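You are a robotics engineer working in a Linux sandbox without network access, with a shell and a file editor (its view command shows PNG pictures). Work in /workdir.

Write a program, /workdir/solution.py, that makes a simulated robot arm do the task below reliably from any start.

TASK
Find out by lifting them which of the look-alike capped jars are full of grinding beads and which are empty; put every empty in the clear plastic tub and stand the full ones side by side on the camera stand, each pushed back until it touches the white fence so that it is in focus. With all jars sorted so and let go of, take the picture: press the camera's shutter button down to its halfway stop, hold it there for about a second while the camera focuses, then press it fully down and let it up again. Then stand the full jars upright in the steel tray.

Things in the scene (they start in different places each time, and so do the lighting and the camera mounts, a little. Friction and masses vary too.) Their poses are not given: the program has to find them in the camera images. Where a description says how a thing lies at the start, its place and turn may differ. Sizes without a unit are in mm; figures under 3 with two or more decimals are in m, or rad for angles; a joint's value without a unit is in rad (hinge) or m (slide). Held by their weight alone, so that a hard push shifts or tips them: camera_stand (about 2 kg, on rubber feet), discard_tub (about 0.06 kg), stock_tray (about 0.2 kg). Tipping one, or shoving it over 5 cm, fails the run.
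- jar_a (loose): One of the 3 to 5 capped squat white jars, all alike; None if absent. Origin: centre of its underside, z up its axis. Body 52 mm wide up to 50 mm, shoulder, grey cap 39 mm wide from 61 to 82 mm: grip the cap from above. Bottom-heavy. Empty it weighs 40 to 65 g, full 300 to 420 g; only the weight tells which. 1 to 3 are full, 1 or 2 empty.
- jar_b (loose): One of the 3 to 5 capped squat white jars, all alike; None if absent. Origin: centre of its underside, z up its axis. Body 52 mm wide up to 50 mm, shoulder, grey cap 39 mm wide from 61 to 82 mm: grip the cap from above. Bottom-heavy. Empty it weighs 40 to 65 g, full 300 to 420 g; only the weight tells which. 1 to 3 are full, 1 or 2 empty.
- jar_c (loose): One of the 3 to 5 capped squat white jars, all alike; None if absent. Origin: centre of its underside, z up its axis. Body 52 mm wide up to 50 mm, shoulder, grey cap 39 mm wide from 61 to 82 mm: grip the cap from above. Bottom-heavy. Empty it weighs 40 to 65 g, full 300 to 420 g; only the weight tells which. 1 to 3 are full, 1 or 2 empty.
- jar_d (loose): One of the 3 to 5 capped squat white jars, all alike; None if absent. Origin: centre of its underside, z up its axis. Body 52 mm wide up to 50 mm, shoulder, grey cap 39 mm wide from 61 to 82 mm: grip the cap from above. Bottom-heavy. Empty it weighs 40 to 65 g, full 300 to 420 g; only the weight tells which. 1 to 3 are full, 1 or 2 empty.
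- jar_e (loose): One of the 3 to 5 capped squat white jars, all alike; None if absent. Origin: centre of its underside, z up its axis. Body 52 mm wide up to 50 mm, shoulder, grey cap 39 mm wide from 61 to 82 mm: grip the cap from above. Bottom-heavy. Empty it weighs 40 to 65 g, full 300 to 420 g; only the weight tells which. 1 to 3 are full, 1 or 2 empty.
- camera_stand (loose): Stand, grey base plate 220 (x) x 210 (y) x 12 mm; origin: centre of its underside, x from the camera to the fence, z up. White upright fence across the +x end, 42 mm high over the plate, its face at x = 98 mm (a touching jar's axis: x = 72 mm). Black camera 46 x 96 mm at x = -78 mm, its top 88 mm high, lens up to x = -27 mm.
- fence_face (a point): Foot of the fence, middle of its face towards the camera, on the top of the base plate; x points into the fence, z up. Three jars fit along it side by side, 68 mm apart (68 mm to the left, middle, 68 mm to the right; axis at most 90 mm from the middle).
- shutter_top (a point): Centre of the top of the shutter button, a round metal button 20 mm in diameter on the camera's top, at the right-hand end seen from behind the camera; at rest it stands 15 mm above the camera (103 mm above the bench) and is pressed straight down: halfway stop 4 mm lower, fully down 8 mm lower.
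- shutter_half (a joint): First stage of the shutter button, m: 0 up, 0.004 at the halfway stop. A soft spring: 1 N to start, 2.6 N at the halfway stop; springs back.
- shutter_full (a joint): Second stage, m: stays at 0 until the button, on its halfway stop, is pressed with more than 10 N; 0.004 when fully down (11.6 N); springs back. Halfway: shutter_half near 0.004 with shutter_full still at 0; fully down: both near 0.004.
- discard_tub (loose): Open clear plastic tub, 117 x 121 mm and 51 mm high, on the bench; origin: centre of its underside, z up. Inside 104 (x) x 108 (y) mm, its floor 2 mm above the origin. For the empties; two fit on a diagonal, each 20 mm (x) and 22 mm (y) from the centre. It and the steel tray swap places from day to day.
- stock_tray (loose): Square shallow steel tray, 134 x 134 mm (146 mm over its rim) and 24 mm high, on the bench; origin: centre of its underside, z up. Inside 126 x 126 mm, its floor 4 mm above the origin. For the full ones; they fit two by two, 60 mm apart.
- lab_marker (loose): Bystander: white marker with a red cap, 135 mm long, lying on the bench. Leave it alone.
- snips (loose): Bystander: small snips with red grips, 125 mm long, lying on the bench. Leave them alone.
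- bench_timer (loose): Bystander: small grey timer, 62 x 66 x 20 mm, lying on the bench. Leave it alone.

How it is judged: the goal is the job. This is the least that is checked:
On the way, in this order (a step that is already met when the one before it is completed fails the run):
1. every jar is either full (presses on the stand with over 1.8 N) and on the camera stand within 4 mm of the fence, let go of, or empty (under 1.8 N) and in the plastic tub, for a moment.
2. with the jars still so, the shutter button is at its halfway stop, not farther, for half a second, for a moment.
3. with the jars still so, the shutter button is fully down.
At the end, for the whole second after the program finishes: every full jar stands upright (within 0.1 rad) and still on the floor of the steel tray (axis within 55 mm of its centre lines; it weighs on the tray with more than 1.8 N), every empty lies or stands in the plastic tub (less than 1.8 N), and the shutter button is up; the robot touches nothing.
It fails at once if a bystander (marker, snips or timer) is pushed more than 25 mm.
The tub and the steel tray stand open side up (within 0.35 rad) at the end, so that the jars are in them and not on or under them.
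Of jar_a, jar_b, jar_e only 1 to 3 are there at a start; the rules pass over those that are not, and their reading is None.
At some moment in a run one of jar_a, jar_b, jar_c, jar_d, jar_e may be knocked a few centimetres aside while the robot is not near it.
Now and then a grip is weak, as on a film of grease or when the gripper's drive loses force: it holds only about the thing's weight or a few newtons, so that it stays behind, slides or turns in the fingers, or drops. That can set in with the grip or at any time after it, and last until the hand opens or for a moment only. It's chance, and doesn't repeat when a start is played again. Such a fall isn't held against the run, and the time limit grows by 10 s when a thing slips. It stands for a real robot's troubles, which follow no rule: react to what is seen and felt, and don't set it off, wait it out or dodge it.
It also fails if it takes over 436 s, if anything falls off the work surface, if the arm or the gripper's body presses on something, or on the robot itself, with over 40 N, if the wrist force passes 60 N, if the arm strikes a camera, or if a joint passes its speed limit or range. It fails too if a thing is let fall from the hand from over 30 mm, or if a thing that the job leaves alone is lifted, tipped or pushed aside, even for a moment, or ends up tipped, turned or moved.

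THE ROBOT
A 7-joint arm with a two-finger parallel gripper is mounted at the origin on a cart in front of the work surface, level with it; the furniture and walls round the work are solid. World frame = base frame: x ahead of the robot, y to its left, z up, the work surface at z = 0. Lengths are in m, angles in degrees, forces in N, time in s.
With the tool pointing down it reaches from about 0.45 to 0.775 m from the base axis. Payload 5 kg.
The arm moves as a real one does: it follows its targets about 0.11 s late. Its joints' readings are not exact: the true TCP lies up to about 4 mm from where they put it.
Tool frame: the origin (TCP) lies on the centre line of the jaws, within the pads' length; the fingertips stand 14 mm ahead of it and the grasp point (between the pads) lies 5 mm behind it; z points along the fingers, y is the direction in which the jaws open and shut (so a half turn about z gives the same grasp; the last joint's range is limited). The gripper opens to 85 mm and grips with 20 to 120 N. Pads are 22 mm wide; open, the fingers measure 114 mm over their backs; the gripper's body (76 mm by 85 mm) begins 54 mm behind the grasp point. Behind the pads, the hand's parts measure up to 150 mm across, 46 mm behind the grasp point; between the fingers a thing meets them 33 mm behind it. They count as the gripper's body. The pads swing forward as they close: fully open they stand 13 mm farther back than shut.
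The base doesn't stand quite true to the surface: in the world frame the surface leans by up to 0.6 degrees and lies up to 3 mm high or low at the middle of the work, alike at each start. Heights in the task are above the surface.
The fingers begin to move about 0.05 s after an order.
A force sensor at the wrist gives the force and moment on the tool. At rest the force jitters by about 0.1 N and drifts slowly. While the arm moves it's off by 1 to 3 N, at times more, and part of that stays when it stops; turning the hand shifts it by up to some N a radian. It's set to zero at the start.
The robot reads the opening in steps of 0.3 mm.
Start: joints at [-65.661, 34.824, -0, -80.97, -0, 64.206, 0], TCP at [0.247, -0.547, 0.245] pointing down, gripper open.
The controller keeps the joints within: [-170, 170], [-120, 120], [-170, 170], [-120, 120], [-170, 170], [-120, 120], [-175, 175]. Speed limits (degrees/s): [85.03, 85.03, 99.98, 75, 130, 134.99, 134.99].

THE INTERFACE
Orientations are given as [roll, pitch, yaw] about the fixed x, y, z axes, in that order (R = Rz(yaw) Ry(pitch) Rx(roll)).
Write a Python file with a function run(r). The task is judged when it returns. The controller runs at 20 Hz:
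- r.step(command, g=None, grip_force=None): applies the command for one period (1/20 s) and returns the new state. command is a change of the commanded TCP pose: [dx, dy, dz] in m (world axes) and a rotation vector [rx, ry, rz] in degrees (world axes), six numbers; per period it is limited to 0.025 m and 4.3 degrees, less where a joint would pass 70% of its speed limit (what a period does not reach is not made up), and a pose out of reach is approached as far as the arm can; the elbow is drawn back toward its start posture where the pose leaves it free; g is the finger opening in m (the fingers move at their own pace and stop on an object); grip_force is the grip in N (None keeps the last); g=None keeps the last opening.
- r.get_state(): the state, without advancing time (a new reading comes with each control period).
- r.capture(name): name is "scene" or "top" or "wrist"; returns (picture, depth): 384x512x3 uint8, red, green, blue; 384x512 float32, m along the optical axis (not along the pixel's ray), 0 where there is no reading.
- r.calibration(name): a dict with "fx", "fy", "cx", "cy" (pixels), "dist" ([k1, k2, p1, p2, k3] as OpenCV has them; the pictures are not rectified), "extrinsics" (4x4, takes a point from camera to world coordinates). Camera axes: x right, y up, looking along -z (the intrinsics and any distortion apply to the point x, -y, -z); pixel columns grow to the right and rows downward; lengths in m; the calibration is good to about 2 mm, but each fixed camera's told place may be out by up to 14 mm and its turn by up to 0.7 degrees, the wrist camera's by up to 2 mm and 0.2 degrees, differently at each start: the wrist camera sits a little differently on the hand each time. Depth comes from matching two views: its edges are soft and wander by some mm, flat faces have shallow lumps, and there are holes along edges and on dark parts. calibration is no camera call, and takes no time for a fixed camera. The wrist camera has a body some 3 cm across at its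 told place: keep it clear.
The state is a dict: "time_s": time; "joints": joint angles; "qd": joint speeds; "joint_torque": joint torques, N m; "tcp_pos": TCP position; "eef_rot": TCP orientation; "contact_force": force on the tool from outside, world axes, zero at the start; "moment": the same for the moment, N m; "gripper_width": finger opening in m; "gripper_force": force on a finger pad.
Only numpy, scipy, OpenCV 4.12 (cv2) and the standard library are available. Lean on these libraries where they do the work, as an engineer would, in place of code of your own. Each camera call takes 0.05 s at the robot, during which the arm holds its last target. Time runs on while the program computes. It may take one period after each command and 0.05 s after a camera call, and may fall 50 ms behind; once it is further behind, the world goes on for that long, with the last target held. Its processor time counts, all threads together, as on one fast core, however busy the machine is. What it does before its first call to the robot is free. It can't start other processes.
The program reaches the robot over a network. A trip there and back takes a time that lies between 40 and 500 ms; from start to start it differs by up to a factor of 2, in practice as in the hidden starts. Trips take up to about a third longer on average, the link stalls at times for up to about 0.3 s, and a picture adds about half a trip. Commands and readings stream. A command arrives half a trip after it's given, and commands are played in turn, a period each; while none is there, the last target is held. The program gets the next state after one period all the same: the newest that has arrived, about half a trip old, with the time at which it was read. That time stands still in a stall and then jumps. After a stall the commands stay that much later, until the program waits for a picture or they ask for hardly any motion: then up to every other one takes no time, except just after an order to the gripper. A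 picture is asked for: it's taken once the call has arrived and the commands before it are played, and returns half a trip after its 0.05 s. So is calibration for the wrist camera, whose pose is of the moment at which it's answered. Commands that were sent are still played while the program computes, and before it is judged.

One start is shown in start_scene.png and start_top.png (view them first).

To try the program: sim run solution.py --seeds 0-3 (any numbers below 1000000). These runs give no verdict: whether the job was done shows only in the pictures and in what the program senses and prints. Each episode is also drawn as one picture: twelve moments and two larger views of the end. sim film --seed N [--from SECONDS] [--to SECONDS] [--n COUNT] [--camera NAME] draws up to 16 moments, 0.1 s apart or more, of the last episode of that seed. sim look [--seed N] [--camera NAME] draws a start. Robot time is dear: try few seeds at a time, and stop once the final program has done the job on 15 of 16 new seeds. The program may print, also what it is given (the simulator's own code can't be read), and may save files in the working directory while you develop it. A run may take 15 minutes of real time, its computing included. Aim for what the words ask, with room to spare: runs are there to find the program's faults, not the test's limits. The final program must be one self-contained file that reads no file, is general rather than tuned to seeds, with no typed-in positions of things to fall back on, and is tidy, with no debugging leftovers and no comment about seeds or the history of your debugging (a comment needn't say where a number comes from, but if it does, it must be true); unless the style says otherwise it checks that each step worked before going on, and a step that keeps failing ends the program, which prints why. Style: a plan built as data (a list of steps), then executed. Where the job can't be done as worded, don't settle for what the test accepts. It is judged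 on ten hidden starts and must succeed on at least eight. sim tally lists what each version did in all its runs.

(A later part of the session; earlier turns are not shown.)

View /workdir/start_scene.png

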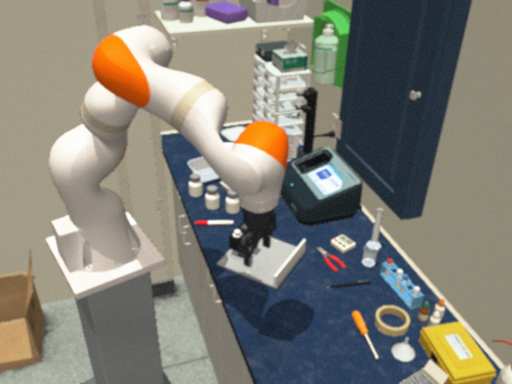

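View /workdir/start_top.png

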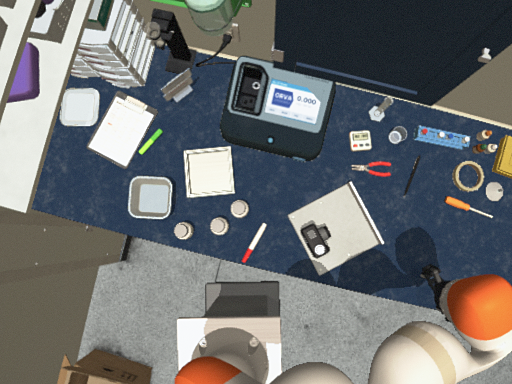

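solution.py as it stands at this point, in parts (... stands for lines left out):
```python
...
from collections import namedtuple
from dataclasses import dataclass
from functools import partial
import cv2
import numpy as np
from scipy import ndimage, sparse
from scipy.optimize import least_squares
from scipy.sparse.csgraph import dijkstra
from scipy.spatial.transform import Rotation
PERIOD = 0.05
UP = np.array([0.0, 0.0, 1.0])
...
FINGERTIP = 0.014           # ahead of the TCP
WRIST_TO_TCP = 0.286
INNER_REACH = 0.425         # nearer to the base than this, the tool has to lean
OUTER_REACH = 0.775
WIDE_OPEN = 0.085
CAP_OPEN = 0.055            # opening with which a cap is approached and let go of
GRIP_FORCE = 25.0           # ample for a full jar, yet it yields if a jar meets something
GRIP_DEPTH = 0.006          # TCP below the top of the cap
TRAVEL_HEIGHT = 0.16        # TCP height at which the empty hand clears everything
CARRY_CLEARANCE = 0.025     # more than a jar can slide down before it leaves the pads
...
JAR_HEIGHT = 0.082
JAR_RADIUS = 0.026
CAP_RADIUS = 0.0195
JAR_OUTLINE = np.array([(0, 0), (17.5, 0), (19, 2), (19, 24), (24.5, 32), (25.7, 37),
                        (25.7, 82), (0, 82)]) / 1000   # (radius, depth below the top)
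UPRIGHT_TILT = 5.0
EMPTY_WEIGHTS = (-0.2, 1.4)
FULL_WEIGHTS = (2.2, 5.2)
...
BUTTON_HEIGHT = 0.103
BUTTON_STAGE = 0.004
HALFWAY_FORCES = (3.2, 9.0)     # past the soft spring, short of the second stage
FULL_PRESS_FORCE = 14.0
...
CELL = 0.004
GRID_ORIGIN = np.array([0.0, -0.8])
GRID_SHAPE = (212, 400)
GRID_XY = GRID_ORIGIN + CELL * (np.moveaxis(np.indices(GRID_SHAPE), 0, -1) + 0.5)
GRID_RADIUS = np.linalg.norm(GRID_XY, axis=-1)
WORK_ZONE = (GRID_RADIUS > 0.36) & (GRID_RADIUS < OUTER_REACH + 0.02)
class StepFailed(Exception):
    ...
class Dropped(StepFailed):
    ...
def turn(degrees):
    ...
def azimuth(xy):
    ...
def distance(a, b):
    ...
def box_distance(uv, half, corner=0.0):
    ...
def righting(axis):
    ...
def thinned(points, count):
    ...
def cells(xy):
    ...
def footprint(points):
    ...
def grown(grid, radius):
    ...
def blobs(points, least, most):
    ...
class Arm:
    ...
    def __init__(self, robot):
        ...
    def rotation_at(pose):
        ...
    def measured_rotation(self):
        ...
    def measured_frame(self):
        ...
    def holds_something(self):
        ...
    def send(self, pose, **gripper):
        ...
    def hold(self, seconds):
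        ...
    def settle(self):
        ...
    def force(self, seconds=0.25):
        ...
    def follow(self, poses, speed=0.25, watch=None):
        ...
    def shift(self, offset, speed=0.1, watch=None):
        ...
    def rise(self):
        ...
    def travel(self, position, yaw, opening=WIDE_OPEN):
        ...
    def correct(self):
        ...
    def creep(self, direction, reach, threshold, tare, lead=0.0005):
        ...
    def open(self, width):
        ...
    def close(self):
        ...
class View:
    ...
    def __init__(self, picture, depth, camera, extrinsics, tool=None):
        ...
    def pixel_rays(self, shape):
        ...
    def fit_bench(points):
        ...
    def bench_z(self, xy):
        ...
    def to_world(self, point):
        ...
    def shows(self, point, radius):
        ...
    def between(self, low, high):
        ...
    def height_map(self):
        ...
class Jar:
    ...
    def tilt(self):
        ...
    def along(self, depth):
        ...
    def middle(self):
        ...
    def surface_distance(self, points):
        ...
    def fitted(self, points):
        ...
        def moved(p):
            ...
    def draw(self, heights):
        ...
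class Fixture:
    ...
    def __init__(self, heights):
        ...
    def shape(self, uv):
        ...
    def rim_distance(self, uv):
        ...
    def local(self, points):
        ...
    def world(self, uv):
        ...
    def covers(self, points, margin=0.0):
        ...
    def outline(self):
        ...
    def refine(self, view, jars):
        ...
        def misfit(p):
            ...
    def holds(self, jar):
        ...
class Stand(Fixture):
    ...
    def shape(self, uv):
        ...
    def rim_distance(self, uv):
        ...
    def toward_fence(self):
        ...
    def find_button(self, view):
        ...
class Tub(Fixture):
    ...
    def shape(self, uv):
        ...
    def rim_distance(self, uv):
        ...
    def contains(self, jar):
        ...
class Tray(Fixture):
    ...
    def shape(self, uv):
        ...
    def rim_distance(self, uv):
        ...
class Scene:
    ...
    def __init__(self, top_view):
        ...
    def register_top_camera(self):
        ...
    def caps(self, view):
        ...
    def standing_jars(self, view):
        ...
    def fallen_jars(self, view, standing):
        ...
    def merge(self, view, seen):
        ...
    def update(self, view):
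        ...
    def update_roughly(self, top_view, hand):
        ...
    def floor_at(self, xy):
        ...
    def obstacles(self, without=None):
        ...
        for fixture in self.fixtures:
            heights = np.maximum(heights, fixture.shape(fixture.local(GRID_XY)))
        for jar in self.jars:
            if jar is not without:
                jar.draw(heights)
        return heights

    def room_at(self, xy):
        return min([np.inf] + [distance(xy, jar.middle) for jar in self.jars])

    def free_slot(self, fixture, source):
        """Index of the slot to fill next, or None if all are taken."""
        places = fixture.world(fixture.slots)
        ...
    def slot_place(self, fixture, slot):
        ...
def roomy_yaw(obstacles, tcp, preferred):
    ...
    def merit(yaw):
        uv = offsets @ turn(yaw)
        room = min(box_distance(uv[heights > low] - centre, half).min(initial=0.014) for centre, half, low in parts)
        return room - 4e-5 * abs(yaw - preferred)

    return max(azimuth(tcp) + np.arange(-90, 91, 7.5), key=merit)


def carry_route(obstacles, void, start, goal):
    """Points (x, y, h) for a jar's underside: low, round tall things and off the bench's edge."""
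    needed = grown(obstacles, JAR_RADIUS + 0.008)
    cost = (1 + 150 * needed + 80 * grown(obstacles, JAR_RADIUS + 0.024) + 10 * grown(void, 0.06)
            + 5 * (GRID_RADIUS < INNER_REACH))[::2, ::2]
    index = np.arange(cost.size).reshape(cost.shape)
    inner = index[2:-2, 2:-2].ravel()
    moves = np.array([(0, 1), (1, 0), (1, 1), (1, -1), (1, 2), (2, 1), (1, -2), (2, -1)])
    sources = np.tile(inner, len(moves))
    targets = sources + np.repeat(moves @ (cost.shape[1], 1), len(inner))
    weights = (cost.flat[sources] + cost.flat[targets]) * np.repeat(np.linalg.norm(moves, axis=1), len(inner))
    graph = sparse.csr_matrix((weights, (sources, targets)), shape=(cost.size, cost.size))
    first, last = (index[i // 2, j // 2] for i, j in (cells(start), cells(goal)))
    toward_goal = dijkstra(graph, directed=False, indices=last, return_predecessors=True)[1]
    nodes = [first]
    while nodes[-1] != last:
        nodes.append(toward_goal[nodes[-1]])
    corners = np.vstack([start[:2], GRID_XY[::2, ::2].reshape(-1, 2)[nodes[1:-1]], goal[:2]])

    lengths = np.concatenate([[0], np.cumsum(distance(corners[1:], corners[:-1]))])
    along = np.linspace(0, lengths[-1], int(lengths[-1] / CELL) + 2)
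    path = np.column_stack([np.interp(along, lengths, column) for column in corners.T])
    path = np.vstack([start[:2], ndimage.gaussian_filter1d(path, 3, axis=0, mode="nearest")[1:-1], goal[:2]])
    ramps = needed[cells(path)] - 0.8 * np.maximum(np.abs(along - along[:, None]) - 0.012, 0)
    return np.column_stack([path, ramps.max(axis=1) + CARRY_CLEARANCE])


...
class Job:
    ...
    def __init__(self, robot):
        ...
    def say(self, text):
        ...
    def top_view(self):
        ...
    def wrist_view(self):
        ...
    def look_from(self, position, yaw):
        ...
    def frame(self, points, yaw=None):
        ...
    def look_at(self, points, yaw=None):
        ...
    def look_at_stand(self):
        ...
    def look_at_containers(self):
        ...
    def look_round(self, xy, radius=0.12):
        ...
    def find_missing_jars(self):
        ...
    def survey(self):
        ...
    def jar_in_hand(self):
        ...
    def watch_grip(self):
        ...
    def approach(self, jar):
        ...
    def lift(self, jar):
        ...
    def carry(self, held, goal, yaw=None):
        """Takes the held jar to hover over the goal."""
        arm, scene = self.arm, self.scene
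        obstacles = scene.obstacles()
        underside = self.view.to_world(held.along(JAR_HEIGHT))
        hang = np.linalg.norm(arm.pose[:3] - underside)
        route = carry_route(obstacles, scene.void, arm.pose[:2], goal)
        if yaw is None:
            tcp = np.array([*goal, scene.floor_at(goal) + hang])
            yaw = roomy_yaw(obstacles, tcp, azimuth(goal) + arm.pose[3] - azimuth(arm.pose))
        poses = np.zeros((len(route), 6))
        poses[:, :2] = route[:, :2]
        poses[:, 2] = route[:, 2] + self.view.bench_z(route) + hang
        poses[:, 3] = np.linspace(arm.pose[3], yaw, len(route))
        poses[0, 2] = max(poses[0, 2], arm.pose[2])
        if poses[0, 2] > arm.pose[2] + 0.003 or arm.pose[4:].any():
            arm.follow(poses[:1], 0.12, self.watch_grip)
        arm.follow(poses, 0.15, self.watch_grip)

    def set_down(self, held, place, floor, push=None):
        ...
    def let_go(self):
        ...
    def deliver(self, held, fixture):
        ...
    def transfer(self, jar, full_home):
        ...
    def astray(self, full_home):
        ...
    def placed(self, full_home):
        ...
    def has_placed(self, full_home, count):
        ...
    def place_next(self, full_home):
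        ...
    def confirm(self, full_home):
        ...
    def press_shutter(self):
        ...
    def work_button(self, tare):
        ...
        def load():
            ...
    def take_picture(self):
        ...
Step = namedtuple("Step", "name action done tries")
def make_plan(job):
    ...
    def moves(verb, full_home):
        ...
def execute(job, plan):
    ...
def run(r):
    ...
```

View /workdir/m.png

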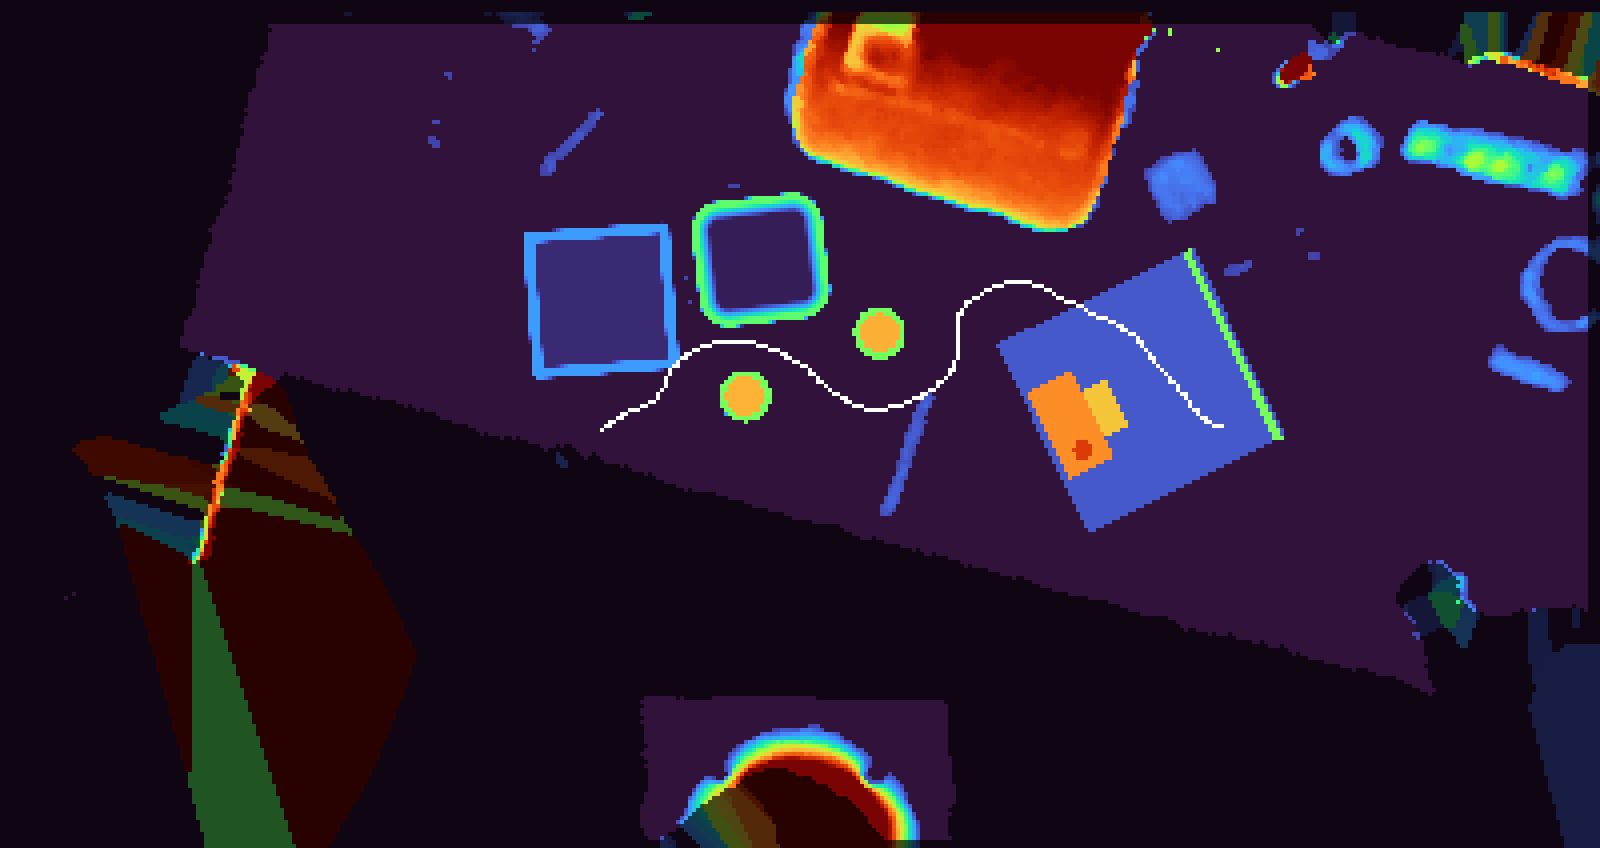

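```bash
cd /workdir; python3 - <<'E'
s=open('solution.py').read()
s=s.replace('''def carry_route(obstacles, void, start, goal):
    """Points (x, y, h) for a jar's underside: low, round tall things and off the bench's edge."""''','''def carry_route(obstacles, unsafe, start, goal):
    """Points (x, y, h) for a jar's underside: low, round tall things and unsafe places."""''')
s=s.replace("+ 10 * grown(void, 0.06)\n","+ 10 * unsafe\n")
s=s.replace("carry_route(obstacles, scene.void,","carry_route(obstacles, scene.unsafe(),")
s=s.replace('''    def room_at(self''','''    def unsafe(self):
        """Where a falling jar could leave the bench or strike a bystander."""
        return np.maximum(grown(self.void, 0.05), grown(self.clutter > 0.01, JAR_RADIUS + 0.008))

    def room_at(self''')
open('solution.py','w').write(s)
E
time sim run solution.py --seeds 0-1
```

```text
seed 0: ran (192.57 s, 3.94 s of it while the program computed)
  peaks (forces smoothed over 0.04 s; joint_speed as a share of its limit): {'wrist_N': 20.03, 'joint_speed': 0.61}
  printed:
       7.6 s  3 jars
       7.6 s  survey the bench: done
      16.9 s  0.66 N: empty, to the tub
      27.8 s  sort: 1 of 3 in place: done
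      36.5 s  3.99 N: full, to the stand
      53.0 s  sort: 2 of 3 in place: done
      63.7 s  3.11 N: full, to the stand
      80.6 s  sort: 3 of 3 in place: the jars are not yet seen in place
      90.6 s  3.73 N: full, to the stand
     105.2 s  sort: 3 of 3 in place: done
     132.5 s  shutter halfway: 4.1 mm, 4.1 to 4.3 N
     135.9 s  shutter down: 4.3 mm more, 16.4 N
     139.3 s  take the picture: done
     148.6 s  3.95 N: full, to the tray
     163.0 s  stow: 2 of 3 in place: done
     174.3 s  3.29 N: full, to the tray
     188.8 s  stow: 3 of 3 in place: done
     190.9 s  check the tray and the tub: done
     190.9 s  job done
seed 1: stopped at 69.19 s: the arm or the gripper's body pressed on something with over 40 N (arm wrist2 on wall_shelving_c0) (69.19 s, 3.62 s of it while the program computed)
  peaks (forces smoothed over 0.04 s; joint_speed as a share of its limit): {'wrist_N': 13.62, 'joint_speed': 0.5}
  printed:
       7.3 s  3 jars
       7.3 s  survey the bench: done
      15.6 s  0.59 N: empty, to the tub
      25.3 s  sort: 1 of 3 in place: done
      33.4 s  0.54 N: empty, to the tub
      43.4 s  sort: 2 of 3 in place: done
      48.0 s  sort: 3 of 3 in place: the jars are not yet seen in place
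seed 0 drawn, picture: /workdir/pics/film_4_0.png
seed 1 drawn, picture: /workdir/pics/film_4_1.png
2 run

real	4m51.987s
user	0m0.032s
sys	0m0.005s
```

View /workdir/pics/film_4_0.png

View /workdir/pics/film_4_1.png

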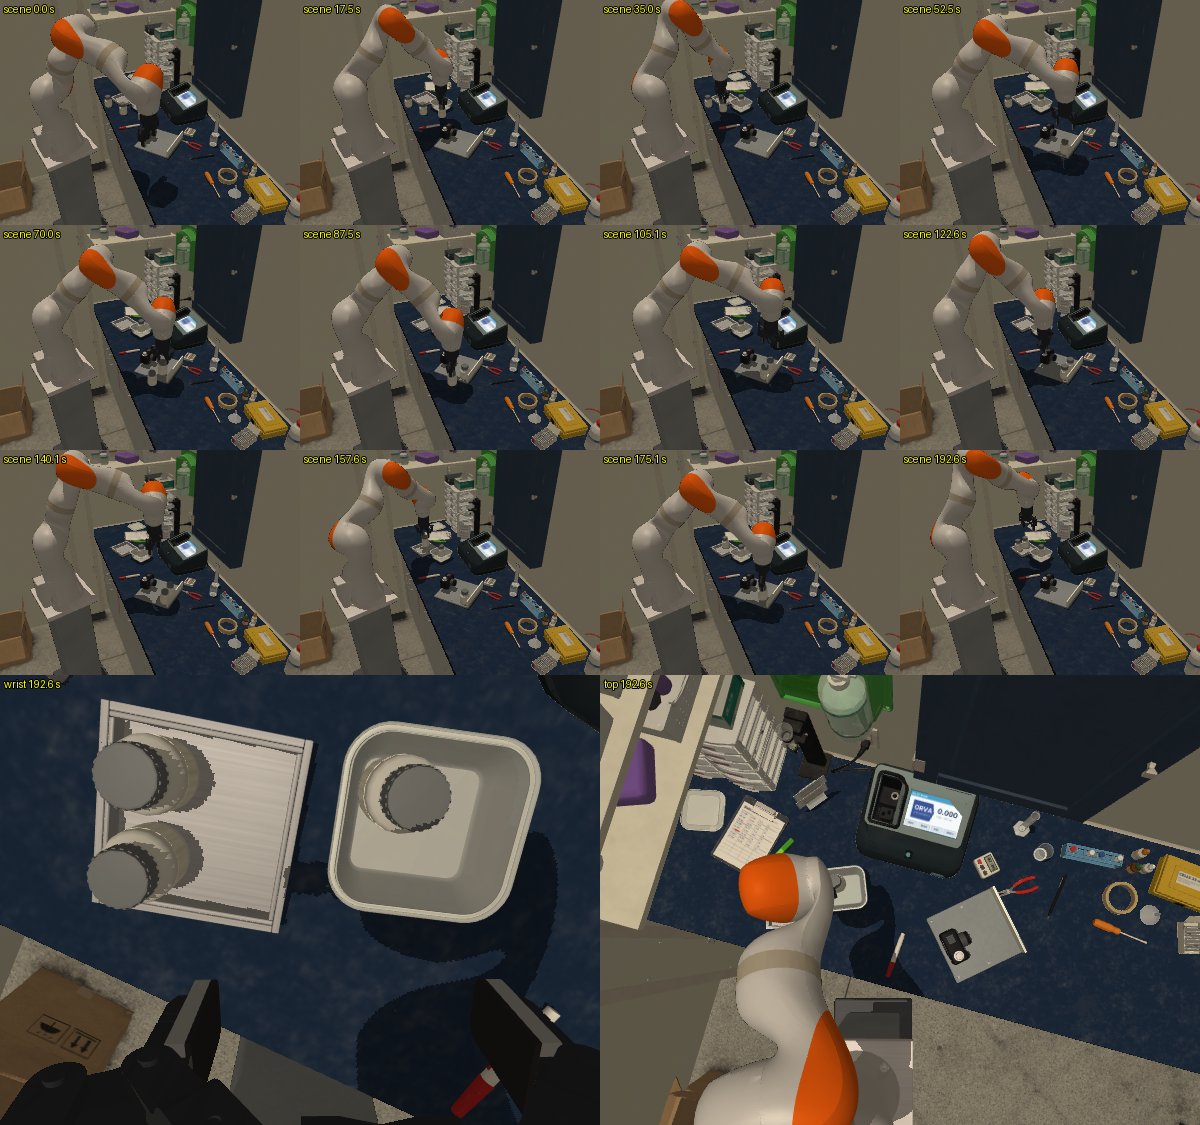

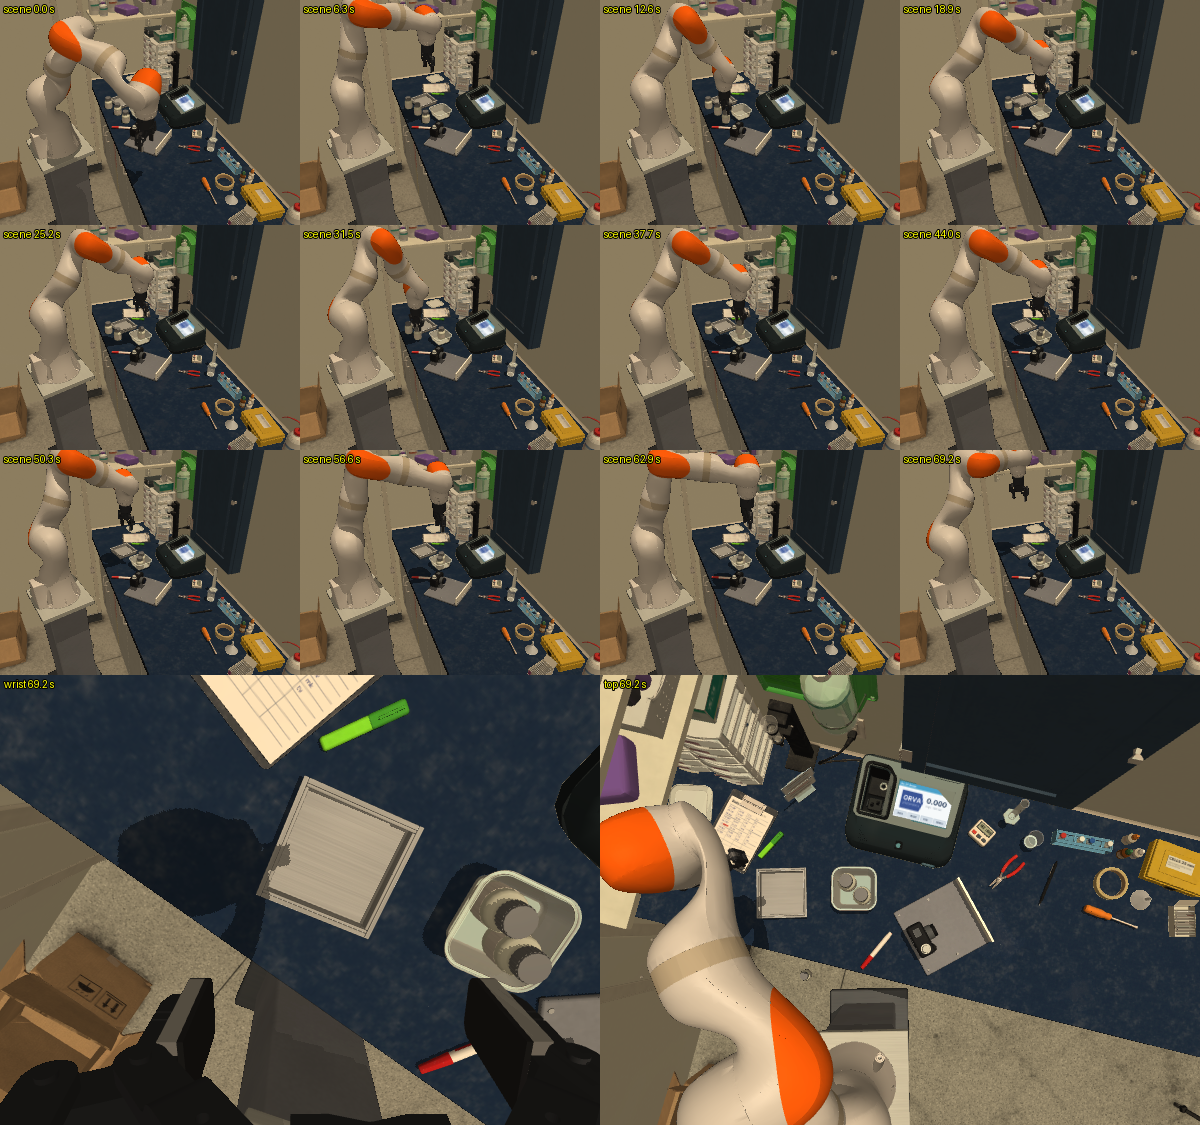

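```bash
cd /workdir; sim film --seed 1 --from 33 --to 48 --n 16 --camera top; sim film --seed 0 --from 52 --to 82 --n 16 --camera top
```

```text
picture: /workdir/pics/part_0_1.png
picture: /workdir/pics/part_1_0.png
```

View /workdir/pics/part_0_1.png

View /workdir/pics/part_1_0.png

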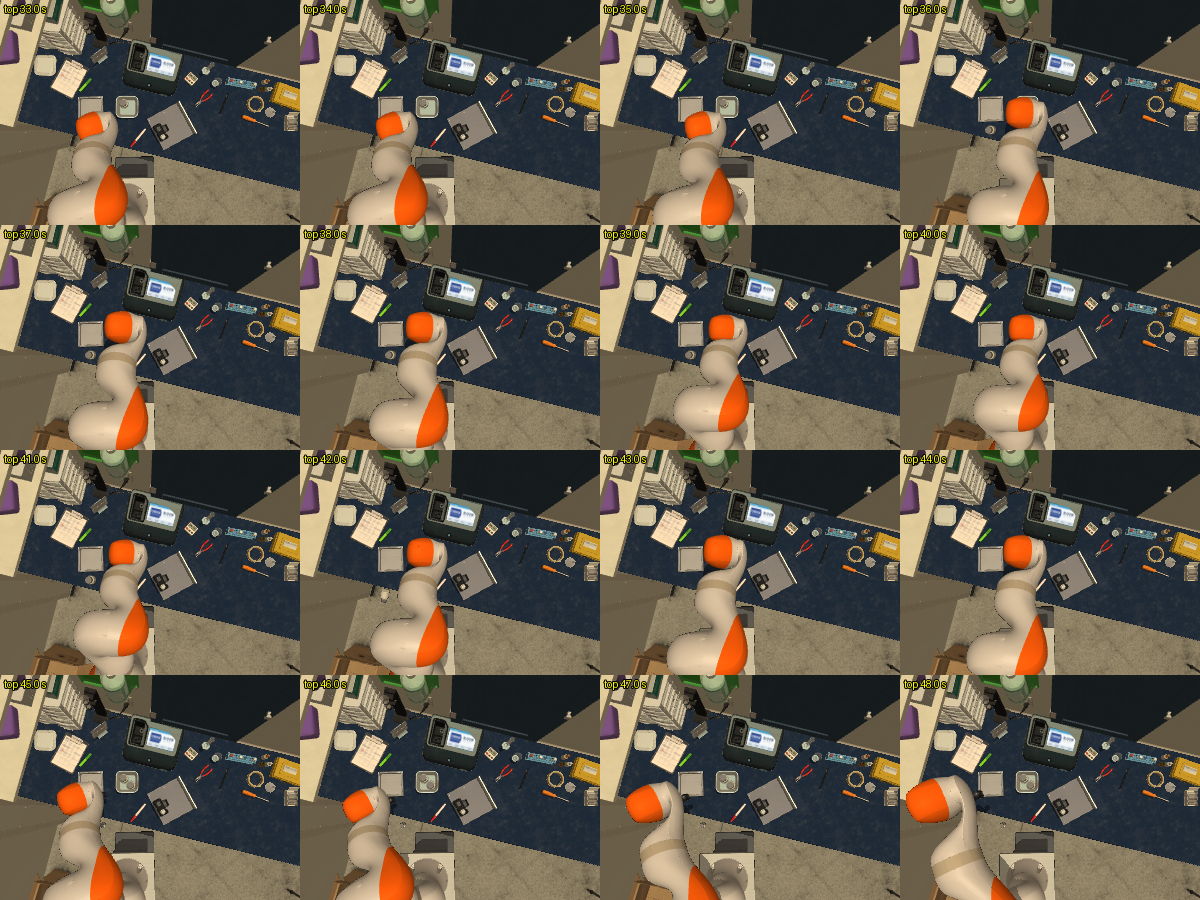

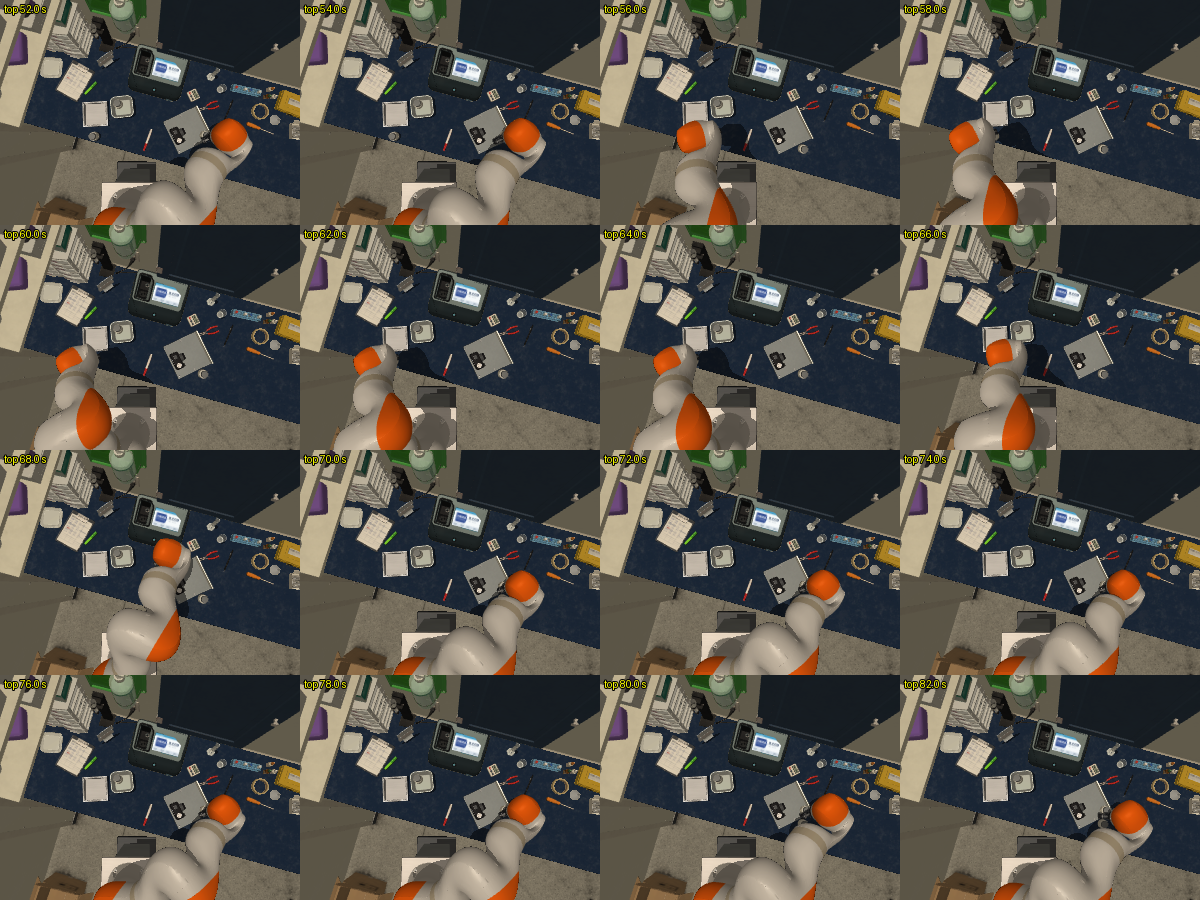

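```bash
cd /workdir; sim film --seed 1 --from 40.9 --to 42.0 --n 12 --camera scene; sim film --seed 0 --from 53.6 --to 56.6 --n 16 --camera scene; ls pics | tail -20; wc -l solution.py
```

```text
picture: /workdir/pics/part_2_1.png
picture: /workdir/pics/part_3_0.png
film_2_0.png
film_4_0.png
film_4_1.png
look_1.png
look_2.png
look_3.png
look_4.png
look_5.png
look_6.png
look_7.png
look_8.png
part_0_1.png
part_1_0.png
part_2_1.png
part_3_0.png
1100 solution.py
```

View /workdir/pics/part_2_1.png

View /workdir/pics/part_3_0.png

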